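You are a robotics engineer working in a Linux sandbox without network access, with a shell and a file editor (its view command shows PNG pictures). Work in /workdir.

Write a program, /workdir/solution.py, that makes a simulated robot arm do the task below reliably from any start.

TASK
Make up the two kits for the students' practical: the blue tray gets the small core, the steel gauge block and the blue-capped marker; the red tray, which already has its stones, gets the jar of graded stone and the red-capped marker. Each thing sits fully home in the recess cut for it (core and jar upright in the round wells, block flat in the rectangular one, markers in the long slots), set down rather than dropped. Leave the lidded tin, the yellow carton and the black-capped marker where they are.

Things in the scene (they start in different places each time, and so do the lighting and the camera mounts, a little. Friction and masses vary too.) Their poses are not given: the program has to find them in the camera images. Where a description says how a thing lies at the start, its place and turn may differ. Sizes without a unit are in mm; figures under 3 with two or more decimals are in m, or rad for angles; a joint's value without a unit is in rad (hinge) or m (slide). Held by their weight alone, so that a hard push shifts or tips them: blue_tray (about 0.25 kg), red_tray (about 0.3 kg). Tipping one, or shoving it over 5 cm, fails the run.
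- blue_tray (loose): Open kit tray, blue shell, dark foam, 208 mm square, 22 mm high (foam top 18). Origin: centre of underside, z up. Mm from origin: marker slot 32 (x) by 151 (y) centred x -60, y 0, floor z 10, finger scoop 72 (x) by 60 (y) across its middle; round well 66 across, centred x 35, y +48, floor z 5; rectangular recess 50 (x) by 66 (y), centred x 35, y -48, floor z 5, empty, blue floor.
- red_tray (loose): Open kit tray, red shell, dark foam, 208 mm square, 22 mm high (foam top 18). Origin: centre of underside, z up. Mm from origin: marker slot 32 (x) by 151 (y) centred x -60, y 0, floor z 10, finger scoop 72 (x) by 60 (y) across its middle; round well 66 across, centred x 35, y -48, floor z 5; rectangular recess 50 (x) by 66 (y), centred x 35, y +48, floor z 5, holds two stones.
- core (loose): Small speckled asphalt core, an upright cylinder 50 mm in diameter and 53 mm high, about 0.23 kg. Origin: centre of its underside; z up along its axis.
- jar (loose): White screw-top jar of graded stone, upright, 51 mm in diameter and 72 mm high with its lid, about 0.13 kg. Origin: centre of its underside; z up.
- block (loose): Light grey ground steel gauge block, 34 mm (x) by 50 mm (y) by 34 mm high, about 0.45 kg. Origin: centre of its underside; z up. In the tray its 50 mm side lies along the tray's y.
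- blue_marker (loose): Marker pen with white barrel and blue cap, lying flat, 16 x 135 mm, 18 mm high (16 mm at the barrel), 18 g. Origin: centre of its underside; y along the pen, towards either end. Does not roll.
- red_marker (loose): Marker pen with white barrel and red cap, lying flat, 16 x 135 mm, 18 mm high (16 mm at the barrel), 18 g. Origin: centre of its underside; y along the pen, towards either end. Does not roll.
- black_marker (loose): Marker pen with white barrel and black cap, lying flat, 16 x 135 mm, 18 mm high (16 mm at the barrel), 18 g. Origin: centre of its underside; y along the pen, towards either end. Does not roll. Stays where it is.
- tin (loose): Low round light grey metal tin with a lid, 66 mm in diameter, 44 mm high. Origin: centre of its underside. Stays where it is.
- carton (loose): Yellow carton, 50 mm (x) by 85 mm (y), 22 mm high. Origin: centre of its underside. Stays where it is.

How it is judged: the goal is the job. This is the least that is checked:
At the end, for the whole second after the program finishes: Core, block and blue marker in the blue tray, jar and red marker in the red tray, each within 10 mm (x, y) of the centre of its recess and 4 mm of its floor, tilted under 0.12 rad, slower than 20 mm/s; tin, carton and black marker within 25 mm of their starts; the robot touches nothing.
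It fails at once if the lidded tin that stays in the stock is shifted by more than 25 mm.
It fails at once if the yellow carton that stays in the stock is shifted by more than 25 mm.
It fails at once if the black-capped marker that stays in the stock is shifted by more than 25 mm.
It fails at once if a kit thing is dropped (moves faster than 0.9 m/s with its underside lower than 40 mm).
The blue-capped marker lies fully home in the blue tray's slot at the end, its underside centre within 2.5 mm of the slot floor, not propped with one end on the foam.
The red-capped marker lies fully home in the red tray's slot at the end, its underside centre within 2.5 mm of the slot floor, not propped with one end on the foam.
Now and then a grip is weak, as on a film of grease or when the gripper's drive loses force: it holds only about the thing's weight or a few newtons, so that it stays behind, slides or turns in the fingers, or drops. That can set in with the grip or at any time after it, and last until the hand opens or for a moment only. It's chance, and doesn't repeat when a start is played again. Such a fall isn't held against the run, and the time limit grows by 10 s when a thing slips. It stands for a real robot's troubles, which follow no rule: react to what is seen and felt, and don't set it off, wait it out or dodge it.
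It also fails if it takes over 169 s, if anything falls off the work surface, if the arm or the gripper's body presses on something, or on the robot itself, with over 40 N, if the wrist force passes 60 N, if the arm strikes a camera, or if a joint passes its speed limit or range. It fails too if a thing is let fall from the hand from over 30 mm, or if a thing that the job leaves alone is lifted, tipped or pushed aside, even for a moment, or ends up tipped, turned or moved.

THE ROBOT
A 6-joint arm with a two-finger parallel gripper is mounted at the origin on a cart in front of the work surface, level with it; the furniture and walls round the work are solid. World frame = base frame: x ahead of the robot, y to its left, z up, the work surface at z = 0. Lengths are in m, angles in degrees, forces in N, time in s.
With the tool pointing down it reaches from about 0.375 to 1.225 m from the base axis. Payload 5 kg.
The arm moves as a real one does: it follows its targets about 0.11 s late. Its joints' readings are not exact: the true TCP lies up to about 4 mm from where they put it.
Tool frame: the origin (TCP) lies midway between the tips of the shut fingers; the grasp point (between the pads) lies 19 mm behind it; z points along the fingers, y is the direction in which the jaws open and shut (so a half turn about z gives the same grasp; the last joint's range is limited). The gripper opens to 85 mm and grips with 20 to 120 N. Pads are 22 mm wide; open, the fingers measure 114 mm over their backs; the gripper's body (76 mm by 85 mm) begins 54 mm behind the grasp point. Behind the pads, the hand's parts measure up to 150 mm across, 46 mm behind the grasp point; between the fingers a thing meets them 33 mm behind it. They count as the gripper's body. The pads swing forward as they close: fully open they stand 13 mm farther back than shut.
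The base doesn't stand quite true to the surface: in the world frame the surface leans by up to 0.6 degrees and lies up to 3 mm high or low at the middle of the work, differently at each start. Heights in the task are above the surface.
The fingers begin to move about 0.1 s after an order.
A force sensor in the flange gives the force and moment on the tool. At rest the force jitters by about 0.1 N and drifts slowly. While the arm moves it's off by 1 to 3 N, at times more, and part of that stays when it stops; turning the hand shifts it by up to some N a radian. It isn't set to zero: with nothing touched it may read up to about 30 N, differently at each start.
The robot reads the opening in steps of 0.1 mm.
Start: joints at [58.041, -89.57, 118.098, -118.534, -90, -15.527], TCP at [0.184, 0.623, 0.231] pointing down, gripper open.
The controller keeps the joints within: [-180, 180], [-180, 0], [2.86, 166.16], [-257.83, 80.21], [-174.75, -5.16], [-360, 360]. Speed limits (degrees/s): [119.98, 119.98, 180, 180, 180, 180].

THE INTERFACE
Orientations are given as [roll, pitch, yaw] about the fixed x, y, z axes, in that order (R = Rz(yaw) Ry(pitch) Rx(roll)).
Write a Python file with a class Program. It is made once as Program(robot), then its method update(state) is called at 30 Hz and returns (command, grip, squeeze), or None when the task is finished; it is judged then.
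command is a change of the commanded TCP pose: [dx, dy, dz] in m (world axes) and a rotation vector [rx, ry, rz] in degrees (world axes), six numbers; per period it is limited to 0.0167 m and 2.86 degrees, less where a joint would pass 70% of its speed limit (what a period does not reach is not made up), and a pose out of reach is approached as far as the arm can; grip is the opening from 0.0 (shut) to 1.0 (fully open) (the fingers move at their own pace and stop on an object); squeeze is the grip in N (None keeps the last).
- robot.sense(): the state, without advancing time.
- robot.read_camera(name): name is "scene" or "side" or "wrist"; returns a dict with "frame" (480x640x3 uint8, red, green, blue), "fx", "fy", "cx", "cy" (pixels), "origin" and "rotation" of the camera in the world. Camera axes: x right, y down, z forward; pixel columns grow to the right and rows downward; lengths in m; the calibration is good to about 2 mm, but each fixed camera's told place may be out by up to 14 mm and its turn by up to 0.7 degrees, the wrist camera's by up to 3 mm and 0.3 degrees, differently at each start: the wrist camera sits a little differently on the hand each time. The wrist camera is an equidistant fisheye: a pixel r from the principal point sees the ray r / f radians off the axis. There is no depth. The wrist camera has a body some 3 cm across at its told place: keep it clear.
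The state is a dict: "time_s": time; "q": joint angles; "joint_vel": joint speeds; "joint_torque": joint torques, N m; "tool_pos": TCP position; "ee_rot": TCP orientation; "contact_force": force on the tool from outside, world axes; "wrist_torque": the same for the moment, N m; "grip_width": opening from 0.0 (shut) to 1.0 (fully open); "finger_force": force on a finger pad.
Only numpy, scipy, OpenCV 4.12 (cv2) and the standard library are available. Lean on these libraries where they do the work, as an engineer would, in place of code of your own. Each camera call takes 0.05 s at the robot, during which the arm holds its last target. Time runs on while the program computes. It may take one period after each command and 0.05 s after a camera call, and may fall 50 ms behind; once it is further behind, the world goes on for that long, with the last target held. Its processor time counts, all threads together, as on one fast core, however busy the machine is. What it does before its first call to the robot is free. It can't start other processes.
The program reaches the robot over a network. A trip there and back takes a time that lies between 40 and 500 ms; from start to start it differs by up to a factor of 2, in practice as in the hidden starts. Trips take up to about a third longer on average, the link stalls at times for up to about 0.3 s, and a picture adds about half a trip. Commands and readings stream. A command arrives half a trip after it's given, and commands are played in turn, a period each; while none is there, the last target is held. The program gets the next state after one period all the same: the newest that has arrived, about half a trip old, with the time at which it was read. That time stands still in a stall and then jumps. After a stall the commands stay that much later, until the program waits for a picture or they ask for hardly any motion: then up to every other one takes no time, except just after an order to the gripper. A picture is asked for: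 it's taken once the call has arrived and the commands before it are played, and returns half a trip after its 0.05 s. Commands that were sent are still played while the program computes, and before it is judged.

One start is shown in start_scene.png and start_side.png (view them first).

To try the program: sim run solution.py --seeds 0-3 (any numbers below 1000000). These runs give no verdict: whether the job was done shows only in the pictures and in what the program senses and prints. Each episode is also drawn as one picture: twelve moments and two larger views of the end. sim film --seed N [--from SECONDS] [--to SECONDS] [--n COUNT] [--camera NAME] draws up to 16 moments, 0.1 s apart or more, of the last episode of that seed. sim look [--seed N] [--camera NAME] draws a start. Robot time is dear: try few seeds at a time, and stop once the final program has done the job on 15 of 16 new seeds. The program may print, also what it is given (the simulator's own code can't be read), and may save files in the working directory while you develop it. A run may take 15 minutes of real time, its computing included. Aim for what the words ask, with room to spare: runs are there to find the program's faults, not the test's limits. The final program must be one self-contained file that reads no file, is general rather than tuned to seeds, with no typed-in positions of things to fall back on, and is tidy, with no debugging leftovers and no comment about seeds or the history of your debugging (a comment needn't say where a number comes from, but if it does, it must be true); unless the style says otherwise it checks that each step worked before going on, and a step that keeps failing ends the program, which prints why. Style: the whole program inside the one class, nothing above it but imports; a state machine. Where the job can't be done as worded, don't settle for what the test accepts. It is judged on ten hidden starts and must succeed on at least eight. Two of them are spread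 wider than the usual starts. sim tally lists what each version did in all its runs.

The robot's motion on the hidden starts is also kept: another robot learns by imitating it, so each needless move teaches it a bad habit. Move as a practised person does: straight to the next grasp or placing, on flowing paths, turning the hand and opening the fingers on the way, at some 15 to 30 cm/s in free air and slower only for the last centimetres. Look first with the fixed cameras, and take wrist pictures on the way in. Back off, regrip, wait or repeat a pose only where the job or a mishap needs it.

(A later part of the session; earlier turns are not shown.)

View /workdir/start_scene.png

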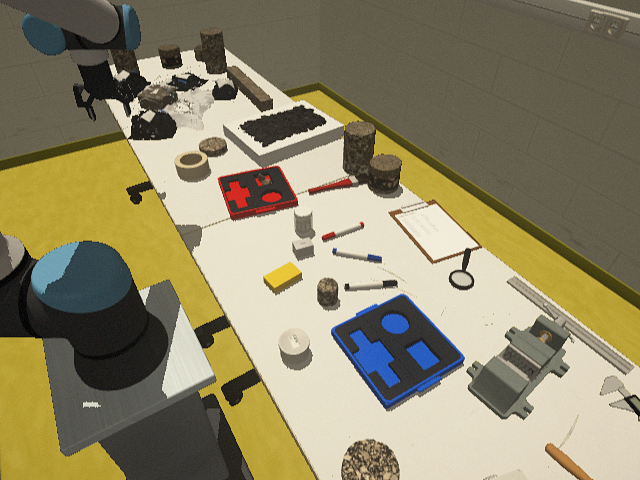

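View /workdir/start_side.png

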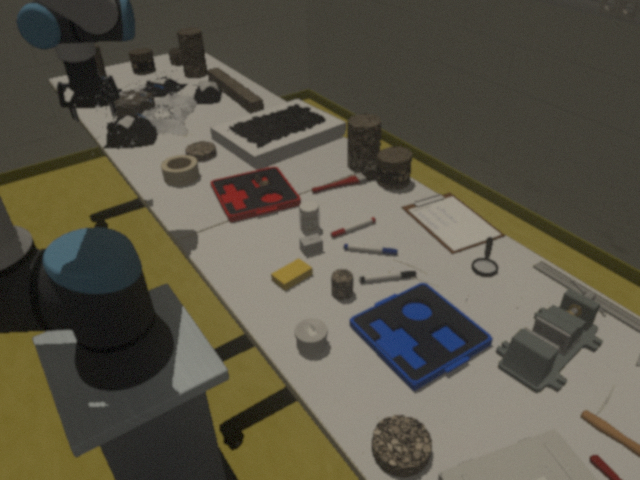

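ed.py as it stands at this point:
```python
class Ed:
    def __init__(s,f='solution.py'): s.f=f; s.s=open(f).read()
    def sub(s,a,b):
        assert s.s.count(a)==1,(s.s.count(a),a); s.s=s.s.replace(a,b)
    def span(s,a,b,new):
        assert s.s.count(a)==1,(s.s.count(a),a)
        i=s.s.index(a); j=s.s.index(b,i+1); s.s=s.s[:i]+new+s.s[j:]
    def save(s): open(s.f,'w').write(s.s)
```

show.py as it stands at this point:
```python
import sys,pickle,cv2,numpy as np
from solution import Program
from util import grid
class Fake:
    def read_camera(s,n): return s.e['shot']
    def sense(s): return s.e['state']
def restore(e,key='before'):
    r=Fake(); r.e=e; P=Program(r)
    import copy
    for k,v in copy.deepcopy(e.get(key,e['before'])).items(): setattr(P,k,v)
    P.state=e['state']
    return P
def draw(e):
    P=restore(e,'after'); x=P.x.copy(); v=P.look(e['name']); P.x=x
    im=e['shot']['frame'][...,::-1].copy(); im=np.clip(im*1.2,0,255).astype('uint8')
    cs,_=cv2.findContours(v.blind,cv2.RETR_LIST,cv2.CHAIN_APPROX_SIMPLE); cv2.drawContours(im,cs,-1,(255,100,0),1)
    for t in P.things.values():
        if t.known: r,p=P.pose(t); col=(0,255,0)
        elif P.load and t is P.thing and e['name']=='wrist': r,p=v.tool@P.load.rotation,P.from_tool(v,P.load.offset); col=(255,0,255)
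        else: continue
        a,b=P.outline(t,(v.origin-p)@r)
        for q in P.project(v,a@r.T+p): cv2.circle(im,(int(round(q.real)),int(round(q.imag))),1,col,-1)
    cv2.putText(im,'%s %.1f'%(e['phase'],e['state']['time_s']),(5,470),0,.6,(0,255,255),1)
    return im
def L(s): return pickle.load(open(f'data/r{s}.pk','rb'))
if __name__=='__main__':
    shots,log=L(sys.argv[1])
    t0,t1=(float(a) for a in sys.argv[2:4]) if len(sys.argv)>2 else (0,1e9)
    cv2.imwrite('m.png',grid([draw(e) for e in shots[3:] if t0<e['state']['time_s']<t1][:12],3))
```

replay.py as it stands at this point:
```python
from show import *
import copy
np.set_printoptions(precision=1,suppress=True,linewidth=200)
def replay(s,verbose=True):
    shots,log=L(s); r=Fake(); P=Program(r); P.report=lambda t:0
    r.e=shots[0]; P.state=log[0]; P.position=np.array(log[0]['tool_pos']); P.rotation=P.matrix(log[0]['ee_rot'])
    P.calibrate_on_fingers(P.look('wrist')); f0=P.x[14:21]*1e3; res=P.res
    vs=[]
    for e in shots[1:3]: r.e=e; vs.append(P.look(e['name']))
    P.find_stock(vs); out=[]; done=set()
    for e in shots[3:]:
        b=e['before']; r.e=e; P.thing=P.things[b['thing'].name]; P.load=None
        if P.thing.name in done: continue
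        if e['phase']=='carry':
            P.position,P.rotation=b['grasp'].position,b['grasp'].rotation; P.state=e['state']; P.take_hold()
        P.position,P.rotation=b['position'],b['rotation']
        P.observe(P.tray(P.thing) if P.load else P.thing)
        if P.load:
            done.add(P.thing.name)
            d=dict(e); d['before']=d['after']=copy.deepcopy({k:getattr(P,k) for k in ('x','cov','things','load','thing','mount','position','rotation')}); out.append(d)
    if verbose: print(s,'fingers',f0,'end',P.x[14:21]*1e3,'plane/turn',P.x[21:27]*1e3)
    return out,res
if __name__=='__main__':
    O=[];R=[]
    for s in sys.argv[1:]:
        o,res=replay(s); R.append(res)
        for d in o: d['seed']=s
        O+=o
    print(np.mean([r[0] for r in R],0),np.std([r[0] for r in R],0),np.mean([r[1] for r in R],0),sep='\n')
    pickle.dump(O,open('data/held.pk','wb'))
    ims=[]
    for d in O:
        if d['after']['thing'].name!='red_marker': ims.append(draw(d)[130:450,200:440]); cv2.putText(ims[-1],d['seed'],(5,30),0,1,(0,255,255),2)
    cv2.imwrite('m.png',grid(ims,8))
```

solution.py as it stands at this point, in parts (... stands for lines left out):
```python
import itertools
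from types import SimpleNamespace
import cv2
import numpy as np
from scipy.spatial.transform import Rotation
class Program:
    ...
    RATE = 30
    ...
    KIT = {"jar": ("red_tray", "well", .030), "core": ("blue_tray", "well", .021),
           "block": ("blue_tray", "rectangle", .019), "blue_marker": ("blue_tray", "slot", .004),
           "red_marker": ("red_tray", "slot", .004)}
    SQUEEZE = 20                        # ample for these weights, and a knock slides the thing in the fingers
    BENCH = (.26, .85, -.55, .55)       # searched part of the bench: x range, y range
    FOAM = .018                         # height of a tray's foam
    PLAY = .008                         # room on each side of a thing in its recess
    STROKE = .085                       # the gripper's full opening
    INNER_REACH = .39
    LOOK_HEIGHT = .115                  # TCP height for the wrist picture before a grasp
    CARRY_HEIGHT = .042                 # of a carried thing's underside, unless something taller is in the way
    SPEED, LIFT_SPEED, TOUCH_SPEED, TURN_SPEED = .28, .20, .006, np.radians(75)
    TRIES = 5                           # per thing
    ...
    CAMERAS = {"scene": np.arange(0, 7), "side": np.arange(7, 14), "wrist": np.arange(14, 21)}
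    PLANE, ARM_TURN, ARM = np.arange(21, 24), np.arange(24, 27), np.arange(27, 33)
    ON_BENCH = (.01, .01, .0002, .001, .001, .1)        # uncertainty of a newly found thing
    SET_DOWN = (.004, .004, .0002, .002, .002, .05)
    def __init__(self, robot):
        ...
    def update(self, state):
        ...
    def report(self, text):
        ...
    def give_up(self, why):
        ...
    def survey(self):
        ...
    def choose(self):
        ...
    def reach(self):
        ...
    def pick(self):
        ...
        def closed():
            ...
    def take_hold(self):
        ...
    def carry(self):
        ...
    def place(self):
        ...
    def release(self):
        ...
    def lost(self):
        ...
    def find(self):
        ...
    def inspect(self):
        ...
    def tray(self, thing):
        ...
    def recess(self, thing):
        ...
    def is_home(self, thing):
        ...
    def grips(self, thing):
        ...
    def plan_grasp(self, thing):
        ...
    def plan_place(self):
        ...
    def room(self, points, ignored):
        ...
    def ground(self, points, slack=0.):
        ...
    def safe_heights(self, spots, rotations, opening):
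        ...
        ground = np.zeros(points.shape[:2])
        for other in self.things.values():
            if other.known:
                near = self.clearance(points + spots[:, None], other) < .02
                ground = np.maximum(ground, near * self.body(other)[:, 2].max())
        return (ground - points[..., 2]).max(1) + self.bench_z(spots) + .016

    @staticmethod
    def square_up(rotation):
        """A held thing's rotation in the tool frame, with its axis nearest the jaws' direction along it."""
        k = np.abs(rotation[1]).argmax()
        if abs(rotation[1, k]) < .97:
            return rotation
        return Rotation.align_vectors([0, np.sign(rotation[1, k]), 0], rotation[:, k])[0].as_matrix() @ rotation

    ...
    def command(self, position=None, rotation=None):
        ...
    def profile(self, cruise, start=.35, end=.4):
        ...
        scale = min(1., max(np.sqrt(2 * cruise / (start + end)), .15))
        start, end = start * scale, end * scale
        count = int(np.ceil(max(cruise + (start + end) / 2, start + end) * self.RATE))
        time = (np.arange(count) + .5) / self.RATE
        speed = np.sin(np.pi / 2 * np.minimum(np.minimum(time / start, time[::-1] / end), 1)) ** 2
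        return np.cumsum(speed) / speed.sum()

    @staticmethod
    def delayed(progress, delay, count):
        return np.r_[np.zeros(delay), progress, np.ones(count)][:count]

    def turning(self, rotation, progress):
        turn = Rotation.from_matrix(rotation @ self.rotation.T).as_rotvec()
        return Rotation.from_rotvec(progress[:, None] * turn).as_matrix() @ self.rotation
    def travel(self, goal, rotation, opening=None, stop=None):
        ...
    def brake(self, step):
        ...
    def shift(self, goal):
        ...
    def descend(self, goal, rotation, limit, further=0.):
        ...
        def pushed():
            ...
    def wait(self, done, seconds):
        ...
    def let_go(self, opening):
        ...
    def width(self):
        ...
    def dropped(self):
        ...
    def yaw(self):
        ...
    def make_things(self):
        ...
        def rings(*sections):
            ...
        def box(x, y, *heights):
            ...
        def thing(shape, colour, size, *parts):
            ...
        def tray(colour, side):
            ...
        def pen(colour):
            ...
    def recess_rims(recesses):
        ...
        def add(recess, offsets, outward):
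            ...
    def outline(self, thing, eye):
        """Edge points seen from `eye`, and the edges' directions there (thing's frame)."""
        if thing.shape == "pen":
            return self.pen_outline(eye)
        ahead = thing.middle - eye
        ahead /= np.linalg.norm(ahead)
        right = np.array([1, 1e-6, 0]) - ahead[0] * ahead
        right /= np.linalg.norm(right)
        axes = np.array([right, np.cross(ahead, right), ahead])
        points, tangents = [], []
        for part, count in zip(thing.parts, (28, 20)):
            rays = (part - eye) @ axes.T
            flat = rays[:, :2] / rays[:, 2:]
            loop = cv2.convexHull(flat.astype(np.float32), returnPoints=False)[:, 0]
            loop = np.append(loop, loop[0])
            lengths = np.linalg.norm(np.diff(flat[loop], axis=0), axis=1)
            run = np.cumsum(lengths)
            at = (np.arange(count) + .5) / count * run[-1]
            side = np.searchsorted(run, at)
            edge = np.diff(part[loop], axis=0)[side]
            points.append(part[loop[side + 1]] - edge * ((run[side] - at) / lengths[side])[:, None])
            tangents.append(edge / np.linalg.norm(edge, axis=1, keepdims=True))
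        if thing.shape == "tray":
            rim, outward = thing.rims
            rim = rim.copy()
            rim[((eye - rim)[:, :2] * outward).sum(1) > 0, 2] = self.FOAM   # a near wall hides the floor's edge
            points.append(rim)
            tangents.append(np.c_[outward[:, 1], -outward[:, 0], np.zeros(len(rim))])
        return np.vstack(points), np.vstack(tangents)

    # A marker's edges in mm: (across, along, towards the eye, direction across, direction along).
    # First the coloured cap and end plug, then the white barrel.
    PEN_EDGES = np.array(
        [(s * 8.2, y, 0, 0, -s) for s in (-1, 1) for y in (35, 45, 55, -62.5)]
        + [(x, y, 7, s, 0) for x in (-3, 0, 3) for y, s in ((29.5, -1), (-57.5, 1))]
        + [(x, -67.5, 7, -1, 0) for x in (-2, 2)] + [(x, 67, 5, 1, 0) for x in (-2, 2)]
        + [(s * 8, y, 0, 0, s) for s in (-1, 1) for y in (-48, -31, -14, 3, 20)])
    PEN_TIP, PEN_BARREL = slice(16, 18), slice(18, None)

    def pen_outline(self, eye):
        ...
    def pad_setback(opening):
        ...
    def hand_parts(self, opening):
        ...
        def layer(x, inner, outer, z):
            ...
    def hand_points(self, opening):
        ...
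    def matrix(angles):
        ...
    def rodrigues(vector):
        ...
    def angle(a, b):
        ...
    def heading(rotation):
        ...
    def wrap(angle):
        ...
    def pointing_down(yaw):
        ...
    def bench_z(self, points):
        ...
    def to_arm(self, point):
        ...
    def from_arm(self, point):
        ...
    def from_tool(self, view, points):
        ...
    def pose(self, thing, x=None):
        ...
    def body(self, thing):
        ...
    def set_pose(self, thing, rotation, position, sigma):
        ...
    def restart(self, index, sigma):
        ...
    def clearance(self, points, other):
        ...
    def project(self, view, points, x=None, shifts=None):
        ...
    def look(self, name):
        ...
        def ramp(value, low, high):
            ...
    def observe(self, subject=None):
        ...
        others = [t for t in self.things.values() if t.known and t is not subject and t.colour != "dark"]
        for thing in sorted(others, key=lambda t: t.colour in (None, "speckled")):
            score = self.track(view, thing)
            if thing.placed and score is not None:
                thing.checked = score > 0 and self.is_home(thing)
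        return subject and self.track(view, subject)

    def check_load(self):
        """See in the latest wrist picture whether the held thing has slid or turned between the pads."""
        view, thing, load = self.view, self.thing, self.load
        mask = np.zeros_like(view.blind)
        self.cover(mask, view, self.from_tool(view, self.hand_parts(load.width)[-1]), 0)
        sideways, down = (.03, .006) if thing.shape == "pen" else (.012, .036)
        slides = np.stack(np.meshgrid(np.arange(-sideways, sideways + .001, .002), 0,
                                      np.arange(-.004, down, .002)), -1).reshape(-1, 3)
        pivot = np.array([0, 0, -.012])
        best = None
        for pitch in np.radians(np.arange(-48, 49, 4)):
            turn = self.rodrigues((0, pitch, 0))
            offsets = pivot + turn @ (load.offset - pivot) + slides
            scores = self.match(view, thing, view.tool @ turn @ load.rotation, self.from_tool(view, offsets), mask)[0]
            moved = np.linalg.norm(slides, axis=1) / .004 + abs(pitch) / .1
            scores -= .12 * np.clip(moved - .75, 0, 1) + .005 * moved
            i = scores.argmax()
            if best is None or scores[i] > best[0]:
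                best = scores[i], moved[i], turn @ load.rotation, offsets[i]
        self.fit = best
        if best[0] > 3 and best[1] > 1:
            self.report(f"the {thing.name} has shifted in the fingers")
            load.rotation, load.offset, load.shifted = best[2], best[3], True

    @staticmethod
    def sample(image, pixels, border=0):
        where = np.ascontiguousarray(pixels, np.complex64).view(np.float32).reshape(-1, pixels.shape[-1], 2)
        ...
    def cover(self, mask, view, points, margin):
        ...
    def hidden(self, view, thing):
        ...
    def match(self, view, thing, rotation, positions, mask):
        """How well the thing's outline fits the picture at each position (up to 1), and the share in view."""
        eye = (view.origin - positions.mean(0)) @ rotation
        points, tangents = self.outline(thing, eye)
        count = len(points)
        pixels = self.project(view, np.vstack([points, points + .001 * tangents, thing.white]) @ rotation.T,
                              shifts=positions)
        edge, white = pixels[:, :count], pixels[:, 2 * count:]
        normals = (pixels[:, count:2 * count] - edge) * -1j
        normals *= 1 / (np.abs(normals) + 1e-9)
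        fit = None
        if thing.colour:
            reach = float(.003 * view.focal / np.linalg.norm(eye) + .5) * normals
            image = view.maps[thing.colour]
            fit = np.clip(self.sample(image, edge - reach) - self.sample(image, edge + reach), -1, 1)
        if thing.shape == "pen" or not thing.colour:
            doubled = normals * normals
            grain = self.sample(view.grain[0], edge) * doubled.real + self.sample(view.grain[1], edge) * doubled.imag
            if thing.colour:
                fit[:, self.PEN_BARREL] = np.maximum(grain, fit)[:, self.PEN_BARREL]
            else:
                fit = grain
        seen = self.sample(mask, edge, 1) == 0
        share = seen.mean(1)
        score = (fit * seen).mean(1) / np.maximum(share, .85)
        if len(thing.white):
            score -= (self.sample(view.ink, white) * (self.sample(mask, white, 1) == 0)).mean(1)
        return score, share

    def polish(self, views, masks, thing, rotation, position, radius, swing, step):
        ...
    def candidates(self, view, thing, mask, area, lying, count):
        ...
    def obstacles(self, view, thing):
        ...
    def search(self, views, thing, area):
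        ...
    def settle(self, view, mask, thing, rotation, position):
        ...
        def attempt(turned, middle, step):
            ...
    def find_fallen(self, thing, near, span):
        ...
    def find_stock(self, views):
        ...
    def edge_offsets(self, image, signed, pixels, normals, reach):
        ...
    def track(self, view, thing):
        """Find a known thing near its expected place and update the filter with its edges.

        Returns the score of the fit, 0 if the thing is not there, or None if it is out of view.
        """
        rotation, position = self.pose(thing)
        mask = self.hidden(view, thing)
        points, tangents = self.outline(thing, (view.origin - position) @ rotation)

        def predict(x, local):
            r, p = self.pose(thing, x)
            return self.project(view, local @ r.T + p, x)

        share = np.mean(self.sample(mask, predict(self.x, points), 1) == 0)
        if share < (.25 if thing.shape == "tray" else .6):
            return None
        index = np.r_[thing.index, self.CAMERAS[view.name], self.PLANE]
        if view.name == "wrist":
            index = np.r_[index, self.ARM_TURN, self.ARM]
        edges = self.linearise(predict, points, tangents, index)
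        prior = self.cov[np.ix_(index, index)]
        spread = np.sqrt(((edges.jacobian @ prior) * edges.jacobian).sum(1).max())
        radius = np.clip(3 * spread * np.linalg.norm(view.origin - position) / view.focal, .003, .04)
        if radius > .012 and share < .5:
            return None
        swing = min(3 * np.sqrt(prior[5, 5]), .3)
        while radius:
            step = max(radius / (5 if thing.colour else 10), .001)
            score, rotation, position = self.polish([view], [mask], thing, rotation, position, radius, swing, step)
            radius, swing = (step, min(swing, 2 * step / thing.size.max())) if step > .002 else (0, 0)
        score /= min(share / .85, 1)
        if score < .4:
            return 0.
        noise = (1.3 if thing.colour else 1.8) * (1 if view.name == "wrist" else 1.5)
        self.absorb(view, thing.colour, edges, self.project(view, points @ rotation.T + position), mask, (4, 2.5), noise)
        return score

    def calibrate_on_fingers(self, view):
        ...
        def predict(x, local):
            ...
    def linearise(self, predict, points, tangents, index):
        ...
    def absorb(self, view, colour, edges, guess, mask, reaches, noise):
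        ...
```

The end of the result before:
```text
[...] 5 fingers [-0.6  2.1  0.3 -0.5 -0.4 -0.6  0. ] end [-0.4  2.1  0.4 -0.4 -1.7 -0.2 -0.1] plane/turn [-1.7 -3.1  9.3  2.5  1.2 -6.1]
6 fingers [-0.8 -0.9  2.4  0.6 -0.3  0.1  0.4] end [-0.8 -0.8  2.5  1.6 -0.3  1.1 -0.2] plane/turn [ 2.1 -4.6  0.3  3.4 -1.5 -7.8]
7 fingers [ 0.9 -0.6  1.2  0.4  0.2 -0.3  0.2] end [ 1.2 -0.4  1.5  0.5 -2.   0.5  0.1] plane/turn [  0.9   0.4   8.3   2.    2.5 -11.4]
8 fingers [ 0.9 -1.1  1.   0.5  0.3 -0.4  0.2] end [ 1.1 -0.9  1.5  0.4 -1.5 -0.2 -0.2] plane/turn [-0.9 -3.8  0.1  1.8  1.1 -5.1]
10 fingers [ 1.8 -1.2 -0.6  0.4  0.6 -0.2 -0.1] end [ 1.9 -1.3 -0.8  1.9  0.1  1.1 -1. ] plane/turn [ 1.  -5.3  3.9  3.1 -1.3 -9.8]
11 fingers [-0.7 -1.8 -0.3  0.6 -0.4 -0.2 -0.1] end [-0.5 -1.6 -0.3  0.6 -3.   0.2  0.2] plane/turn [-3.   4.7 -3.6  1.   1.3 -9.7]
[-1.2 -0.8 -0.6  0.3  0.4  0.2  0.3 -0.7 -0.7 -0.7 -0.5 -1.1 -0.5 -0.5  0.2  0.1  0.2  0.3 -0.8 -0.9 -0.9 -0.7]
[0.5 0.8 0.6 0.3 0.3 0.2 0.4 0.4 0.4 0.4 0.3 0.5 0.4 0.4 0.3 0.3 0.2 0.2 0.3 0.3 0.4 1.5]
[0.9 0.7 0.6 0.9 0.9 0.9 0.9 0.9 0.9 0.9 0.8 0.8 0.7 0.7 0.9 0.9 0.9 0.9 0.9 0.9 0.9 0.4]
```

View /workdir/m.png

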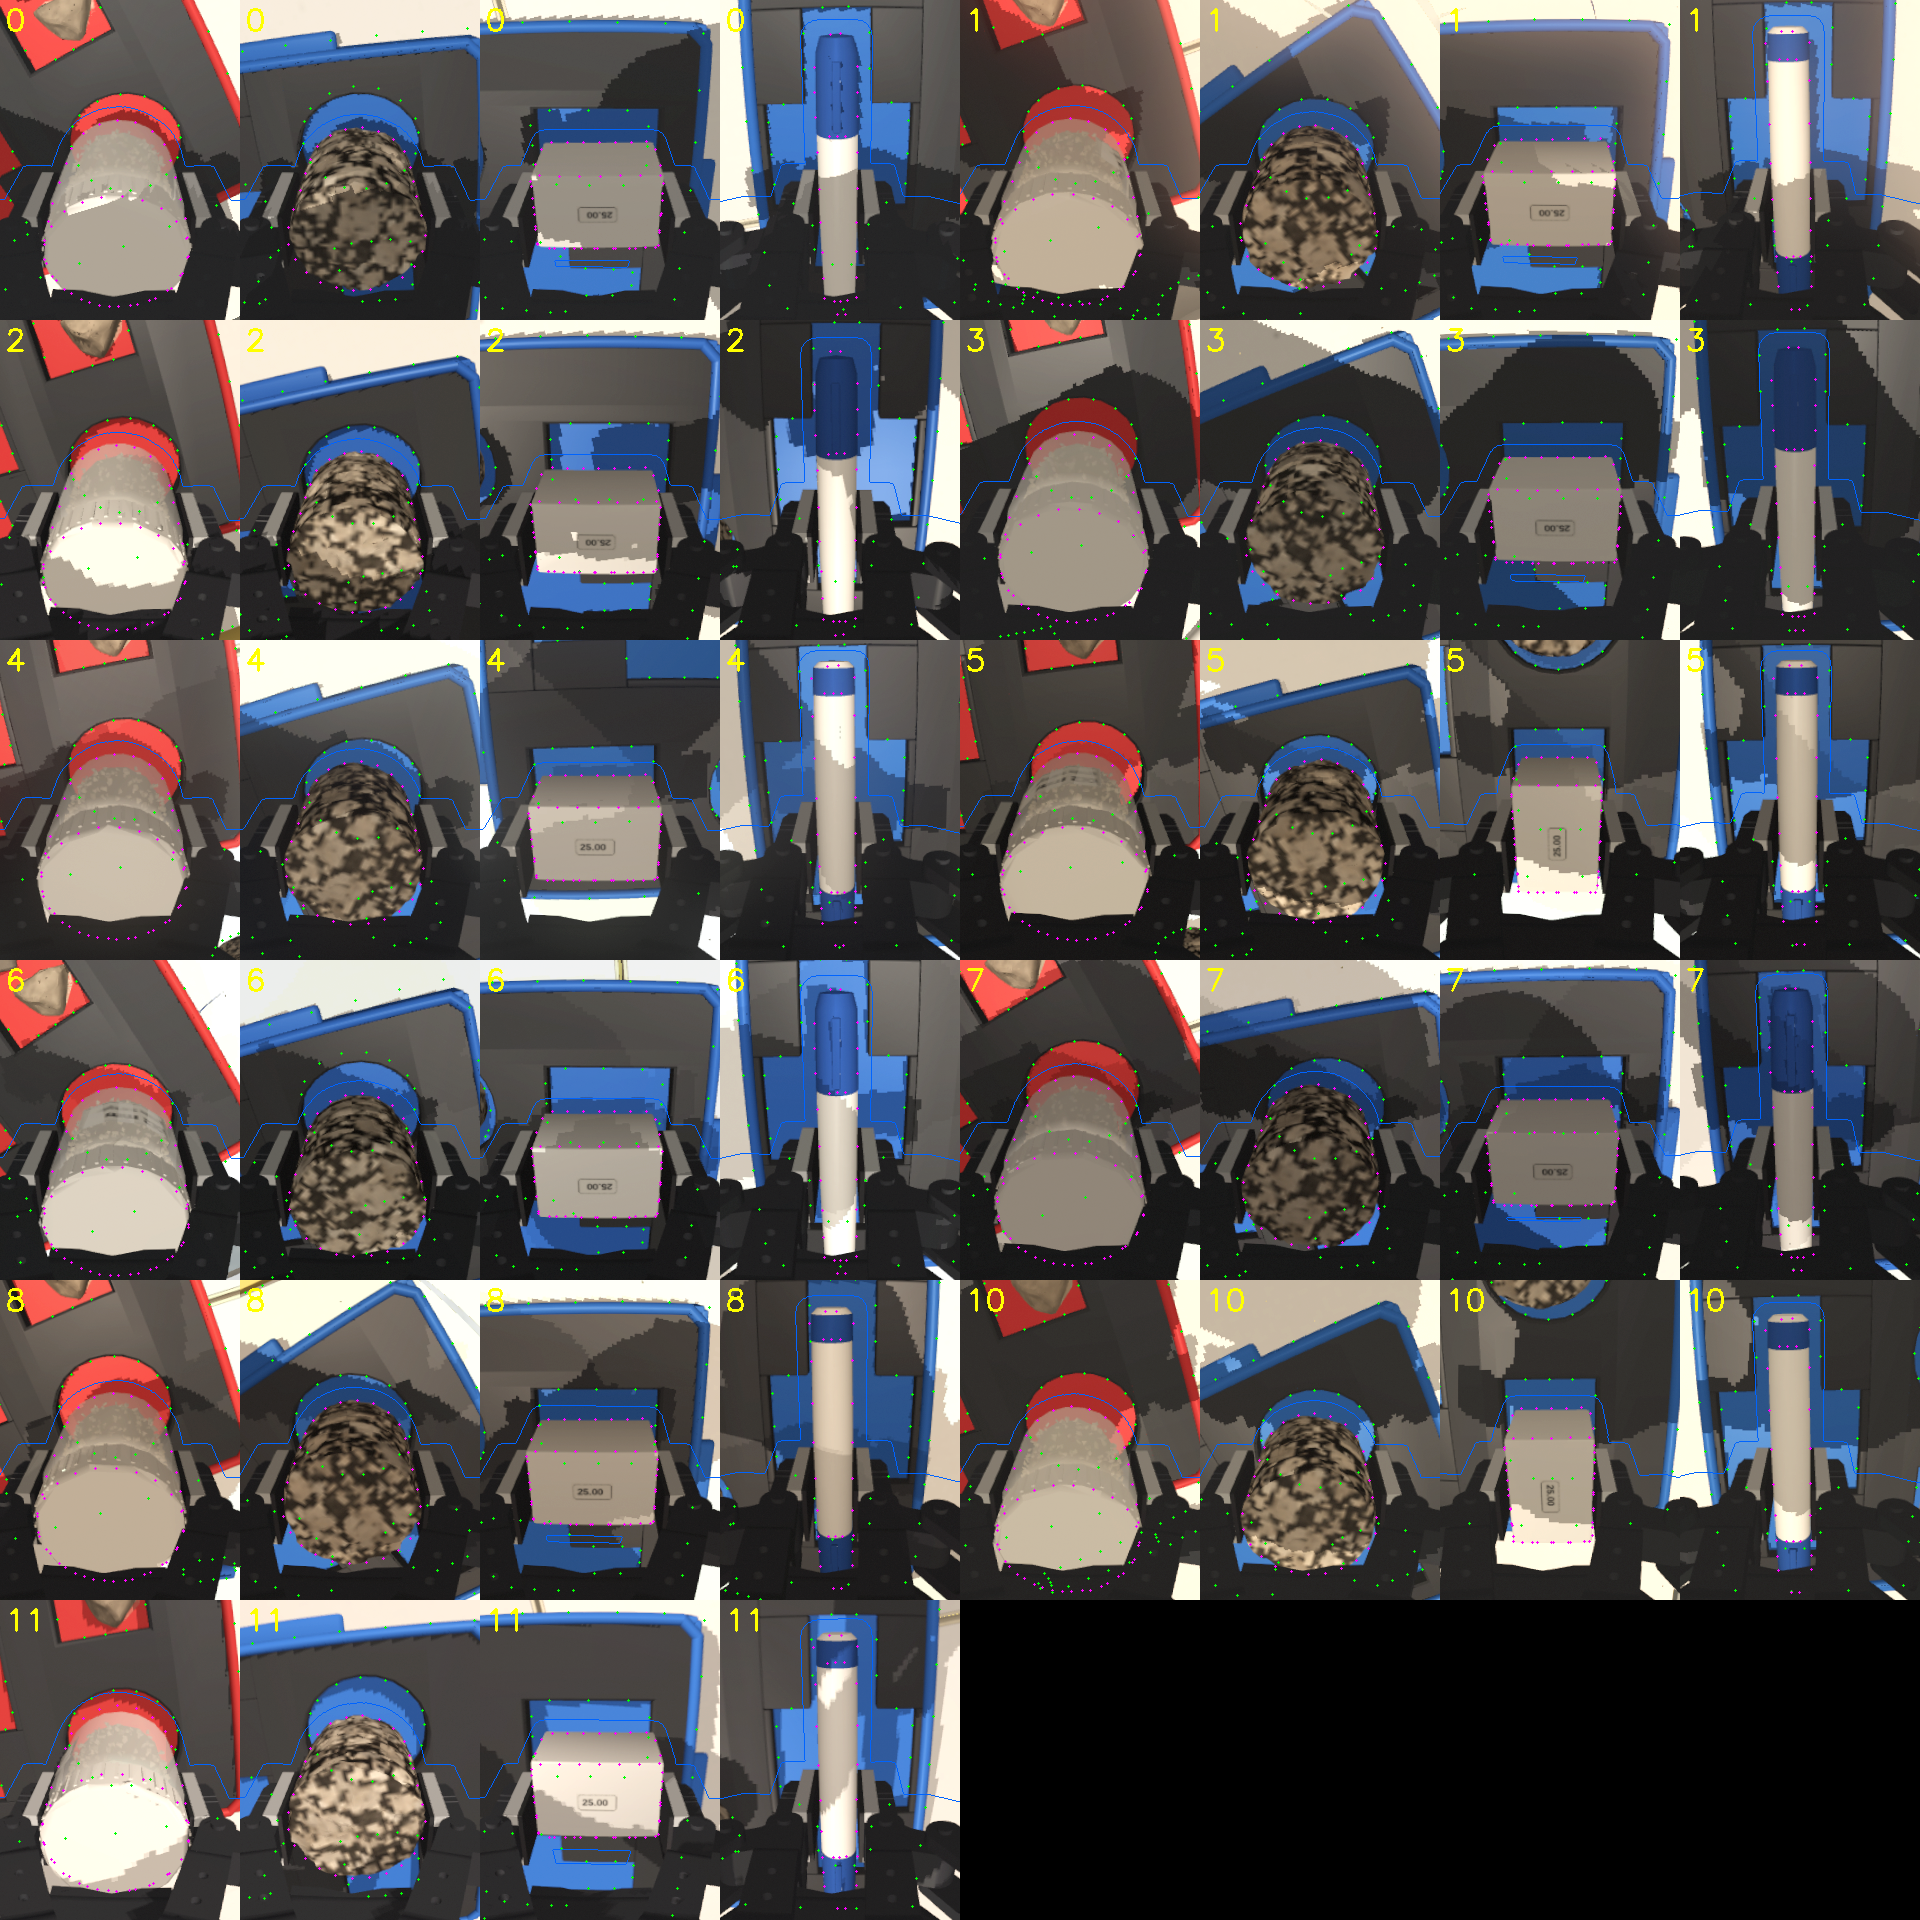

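```bash
cd /workdir; python3 - <<'E'
from ed import Ed
e=Ed()
e.sub("(35, 45, 55, -62.5)]","(36, 46, 56, -61)]").__class__
e.sub("((29.5, -1), (-57.5, 1))","((30.3, -1), (-56.3, 1))")
e.sub("[(x, -67.5, 7, -1, 0) for x in (-2, 2)] + [(x, 67, 5, 1, 0)","[(x, -66, 7, -1, 0) for x in (-2, 2)] + [(x, 67.5, 5, 1, 0)")
e.sub("if radius > .012 and share < .5:","if radius > .025 and share < .5:")
e.sub('''            if thing.colour:
                fit[:, self.PEN_BARREL] = np.maximum(grain, fit)[:, self.PEN_BARREL]
''','''            if thing.colour:    # a held marker's cap is seen against a floor of its own colour
                part = slice(None) if self.load and thing is self.thing else self.PEN_BARREL
                fit[:, part] = np.maximum(grain, fit)[:, part]
''')
e.span("    def check_load(","    @staticmethod\n    def sample",'''    def check_load(self):
        """See in the latest wrist picture whether the held thing has slid or turned between the pads."""
        view, thing, load = self.view, self.thing, self.load
        mask = np.zeros_like(view.blind)
        self.cover(mask, view, self.from_tool(view, self.hand_parts(load.width)[-1]), 0)
        sideways, down = (.03, .005) if thing.shape == "pen" else (.012, .036)
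        slides = np.stack(np.meshgrid(np.arange(-sideways, sideways + .001, .001), 0,
                                      np.arange(-.002, down, .002)), -1).reshape(-1, 3)
        pivot = np.array([0, 0, -.012])
        fits = []
        for pitch in np.radians([0, 0, 4, -4, 8, -8, 13, -13, 19, -19, 26, -26, 34, -34, 43, -43]):
            turn = self.rodrigues((0, pitch, 0))
            offsets = pivot + turn @ (load.offset - pivot) + (slides if fits else slides[np.abs(slides).max(1) < .0021])
            scores = self.match(view, thing, view.tool @ turn @ load.rotation, self.from_tool(view, offsets), mask)[0]
            fits.append((scores.max() - .2 * abs(pitch), turn @ load.rotation, offsets[scores.argmax()]))
        best = max(fits, key=lambda fit: fit[0])
        self.fit = fits[0][0], best[0], best[1], best[2]
        if best[0] > max(fits[0][0] + .1, .45):
            self.report(f"the {thing.name} has shifted in the fingers")
            load.rotation, load.offset, load.shifted = best[1], best[2], True

''')
e.save()
E
cat > hl.py <<'E'
from show import *
import time
np.set_printoptions(precision=2,suppress=True,linewidth=220)
O=pickle.load(open('data/held.pk','rb'))
res={}
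for d in O:
    P=restore(d); P.report=lambda t:0; x=P.x.copy(); P.view=P.look('wrist'); P.x=x
    R0,o0=P.load.rotation.copy(),P.load.offset.copy(); pen=P.thing.shape=='pen'; row=[]
    for sl,pit in (((0,0,0),0),((0,0,.005) if not pen else (.006,0,0),0),((0,0,.013) if not pen else (-.012,0,0),0),((0,0,.004),.25)):
        T=P.rodrigues((0,-pit,0)); pv=np.array([0,0,-.012])
        P.load.rotation=T@R0; P.load.offset=pv+T@(o0-sl-pv); P.load.shifted=False
        t=time.process_time(); P.check_load(); t=time.process_time()-t
        row+=[P.fit[0],P.fit[1],np.linalg.norm(P.fit[3]-o0)*1e3,P.angle(P.fit[2],R0)]
    res.setdefault(P.thing.name[-4:],[]).append(row+[t])
for k,v in res.items(): print(k); print(np.array(v))
E
export OMP_NUM_THREADS=1 OPENBLAS_NUM_THREADS=1; python3 replay.py 0 1 2 3 4 5 6 7 8 10 11 >/dev/null; python3 hl.py
```

```text
jar
[[0.62 0.67 4.12 0.   0.6  0.65 2.01 0.07 0.43 0.67 5.39 0.   0.51 0.65 0.88 0.11 0.02]
 [0.66 0.68 0.34 0.07 0.62 0.68 2.01 0.07 0.39 0.69 1.64 0.07 0.51 0.68 2.39 0.11 0.02]
 [0.64 0.66 2.14 0.07 0.66 0.66 3.61 0.   0.35 0.66 4.73 0.07 0.5  0.66 3.88 0.11 0.04]
 [0.73 0.75 2.25 0.07 0.64 0.76 3.76 0.07 0.36 0.76 3.33 0.07 0.58 0.73 0.23 0.11 0.03]
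 [0.68 0.68 0.   0.   0.65 0.68 1.   0.   0.45 0.67 4.95 0.07 0.46 0.65 1.73 0.11 0.02]
 [0.65 0.65 0.   0.   0.6  0.64 1.   0.   0.45 0.64 1.41 0.   0.49 0.6  1.77 0.11 0.02]
 [0.68 0.69 2.24 0.   0.67 0.67 3.61 0.   0.43 0.68 1.41 0.   0.48 0.63 4.75 0.11 0.02]
 [0.68 0.71 1.9  0.07 0.67 0.71 1.12 0.07 0.38 0.7  2.5  0.07 0.55 0.69 1.77 0.11 0.02]
 [0.69 0.69 2.   0.   0.62 0.7  3.16 0.   0.35 0.7  3.16 0.   0.51 0.64 4.9  0.02 0.03]
 [0.64 0.64 2.24 0.   0.59 0.63 8.72 0.07 0.41 0.64 3.61 0.   0.42 0.61 2.12 0.11 0.02]
 [0.73 0.74 4.47 0.   0.71 0.75 5.   0.   0.54 0.75 4.12 0.   0.5  0.68 6.19 0.02 0.02]]
core
[[ 0.59  0.6   6.32  0.    0.39  0.6   7.62  0.    0.32  0.59  3.    0.    0.4   0.61  2.75  0.18  0.01]
 [ 0.53  0.56  1.    0.    0.49  0.56  1.15  0.07  0.27  0.57  1.48  0.07  0.46  0.61  7.01  0.25  0.01]
 [ 0.39  0.47 35.06  0.14  0.39  0.43  8.49  0.23  0.31  0.46 11.92  0.14  0.34  0.47  1.98  0.25  0.02]
 [ 0.51  0.55  4.05  0.23  0.43  0.55  6.4   0.    0.35  0.55  3.39  0.23  0.44  0.59  3.92  0.25  0.02]
 [ 0.32  0.4   2.68  0.14  0.32  0.39  3.84  0.14  0.27  0.38 14.13  0.23  0.41  0.42  4.6   0.18  0.01]
 [ 0.28  0.36  3.22  0.23  0.19  0.39  4.1   0.23  0.23  0.49 14.53  0.23  0.2   0.4   7.49  0.25  0.01]
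 [ 0.43  0.45 13.34  0.14  0.31  0.45 12.35  0.14  0.29  0.43 12.46  0.14  0.3   0.4   8.32  0.25  0.01]
 [ 0.55  0.57  0.    0.    0.52  0.6   6.13  0.23  0.34  0.6   5.89  0.23  0.55  0.66  7.18  0.25  0.01]
 [ 0.3   0.43  2.19  0.14  0.28  0.42  7.93  0.14  0.23  0.45 11.98  0.23  0.23  0.39  6.64  0.25  0.02]
 [ 0.54  0.56  4.12  0.    0.45  0.56  5.39  0.    0.42  0.54  3.16  0.    0.55  0.56  1.51  0.11  0.01]
 [ 0.52  0.54 15.96  0.14  0.41  0.55 15.96  0.07  0.38  0.55 17.28  0.14  0.37  0.55  4.34  0.25  0.01]]
lock
[[ 0.9   0.92  6.71  0.    0.87  0.92  8.06  0.    0.32  0.93  8.06  0.    0.58  0.87  4.73  0.02  0.02]
 [ 0.87  0.91  7.21  0.    0.8   0.91  8.06  0.    0.39  0.91  8.6   0.    0.71  0.86  7.53  0.02  0.02]
 [ 0.92  0.93  9.43  0.    0.87  0.94  8.06  0.    0.46  0.94  5.83  0.    0.78  0.89  9.67  0.02  0.03]
 [ 0.9   0.94 11.18  0.    0.81  0.95  9.85  0.    0.23  0.97  9.85  0.    0.61  0.89 11.44  0.02  0.02]
 [ 0.93  0.93  2.24  0.    0.9   0.93  5.39  0.    0.54  0.93  4.17  0.07  0.88  0.91 13.93  0.39  0.02]
 [ 0.83  0.84  6.71  0.    0.82  0.84  3.16  0.    0.53  0.84  3.16  0.    0.77  0.81  6.95  0.02  0.02]
 [ 0.93  0.93  2.83  0.    0.86  0.93  8.6   0.    0.42  0.93  5.83  0.    0.76  0.88  7.42  0.02  0.02]
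 [ 0.85  0.89  8.94  0.    0.75  0.89  8.06  0.    0.29  0.9   8.06  0.    0.62  0.83  9.18  0.02  0.02]
 [ 0.96  0.96  7.21  0.    0.91  0.97  5.83  0.    0.22  0.97  5.83  0.    0.78  0.92  7.54  0.02  0.02]
 [ 0.92  0.92  2.83  0.    0.85  0.91  6.4   0.    0.6   0.92  6.4   0.    0.74  0.86  4.46  0.18  0.02]
 [ 0.91  0.93  5.13  0.07  0.79  0.94  7.62  0.    0.44  0.95  7.62  0.    0.86  0.91  5.62  0.11  0.02]]
rker
[[ 0.78  0.88  5.31  0.23  0.69  0.89  5.91  0.23  0.48  0.84  1.2   0.14  0.77  0.77  5.53  0.25  0.01]
 [ 0.95  0.96  2.1   0.07  0.71  0.95  3.55  0.07  0.65  0.95  1.49  0.07  0.78  0.9   2.13  0.18  0.01]
 [ 0.92  0.96  1.86  0.07  0.73  0.95  1.17  0.07  0.61  0.95  3.15  0.07  0.75  0.91  2.22  0.18  0.01]
 [ 0.92  0.96  1.89  0.07  0.78  0.95  1.21  0.07  0.61  0.95  3.17  0.07  0.74  0.9   1.04  0.08  0.01]
 [ 0.79  0.87  7.2   0.33  0.69  0.84  4.83  0.14  0.51  0.84  3.12  0.14  0.71  0.79  7.02  0.34  0.02]
 [ 0.79  0.9   6.21  0.23  0.7   0.9   6.56  0.23  0.5   0.88  8.41  0.33  0.75  0.78  5.14  0.2   0.02]
 [ 0.79  0.86  4.17  0.07  0.69  0.86  4.57  0.07  0.48  0.84  3.84  0.07  0.77  0.77  5.08  0.25  0.01]
 [ 0.99  0.99  0.    0.    0.8   0.99  0.    0.    0.52  0.99  0.    0.    0.9   0.97  2.33  0.18  0.01]
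 [ 0.88  0.88  2.    0.    0.5   0.88  2.    0.    0.54  0.88  4.12  0.    0.71  0.82  3.58  0.08  0.01]
 [ 0.78  0.81  8.46  0.33  0.59  0.86  8.85  0.33  0.45  0.78 14.67  0.33  0.69  0.75 11.6   0.34  0.01]
 [ 0.88  0.88  2.    0.    0.49  0.88  2.    0.    0.58  0.89  2.    0.    0.71  0.84  1.74  0.02  0.01]
 [ 0.79  0.85  7.96  0.33  0.65  0.89  8.45  0.33  0.47  0.81  7.53  0.33  0.71  0.76 11.    0.34  0.01]
 [ 0.79  0.86  6.08  0.23  0.71  0.89  6.45  0.23  0.51  0.84  2.3   0.14  0.78  0.78  4.06  0.25  0.01]
 [ 0.92  0.94  2.17  0.07  0.71  0.94  2.32  0.07  0.59  0.94  1.55  0.07  0.74  0.89  2.04  0.08  0.01]
 [ 0.78  0.84 10.51  0.33  0.62  0.84 10.83  0.33  0.39  0.84  7.51  0.23  0.72  0.79 11.28  0.34  0.01]
 [ 0.92  0.94  3.81  0.07  0.7   0.94  3.61  0.07  0.61  0.95  4.32  0.07  0.81  0.9   2.14  0.25  0.01]
 [ 0.93  0.96  3.79  0.07  0.72  0.96  1.21  0.07  0.63  0.96  1.55  0.07  0.74  0.91  3.69  0.08  0.01]
 [ 0.97  0.97  2.24  0.    0.7   0.97  2.24  0.    0.58  0.97  2.24  0.    0.74  0.91  2.25  0.25  0.01]
 [ 0.91  0.92  3.61  0.    0.72  0.91  3.61  0.    0.6   0.92  3.61  0.    0.71  0.87  2.15  0.02  0.01]
 [ 0.79  0.88  7.03  0.33  0.71  0.88  7.35  0.33  0.5   0.88  6.38  0.33  0.71  0.82  6.87  0.34  0.01]
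 [ 0.92  0.94  1.34  0.14  0.88  0.93  2.75  0.14  0.6   0.94  1.21  0.14  0.71  0.9   7.82  0.2   0.01]
 [ 0.92  0.95  1.9   0.07  0.84  0.96  1.22  0.07  0.62  0.96  2.34  0.07  0.75  0.91  3.7   0.08  0.02]]
```

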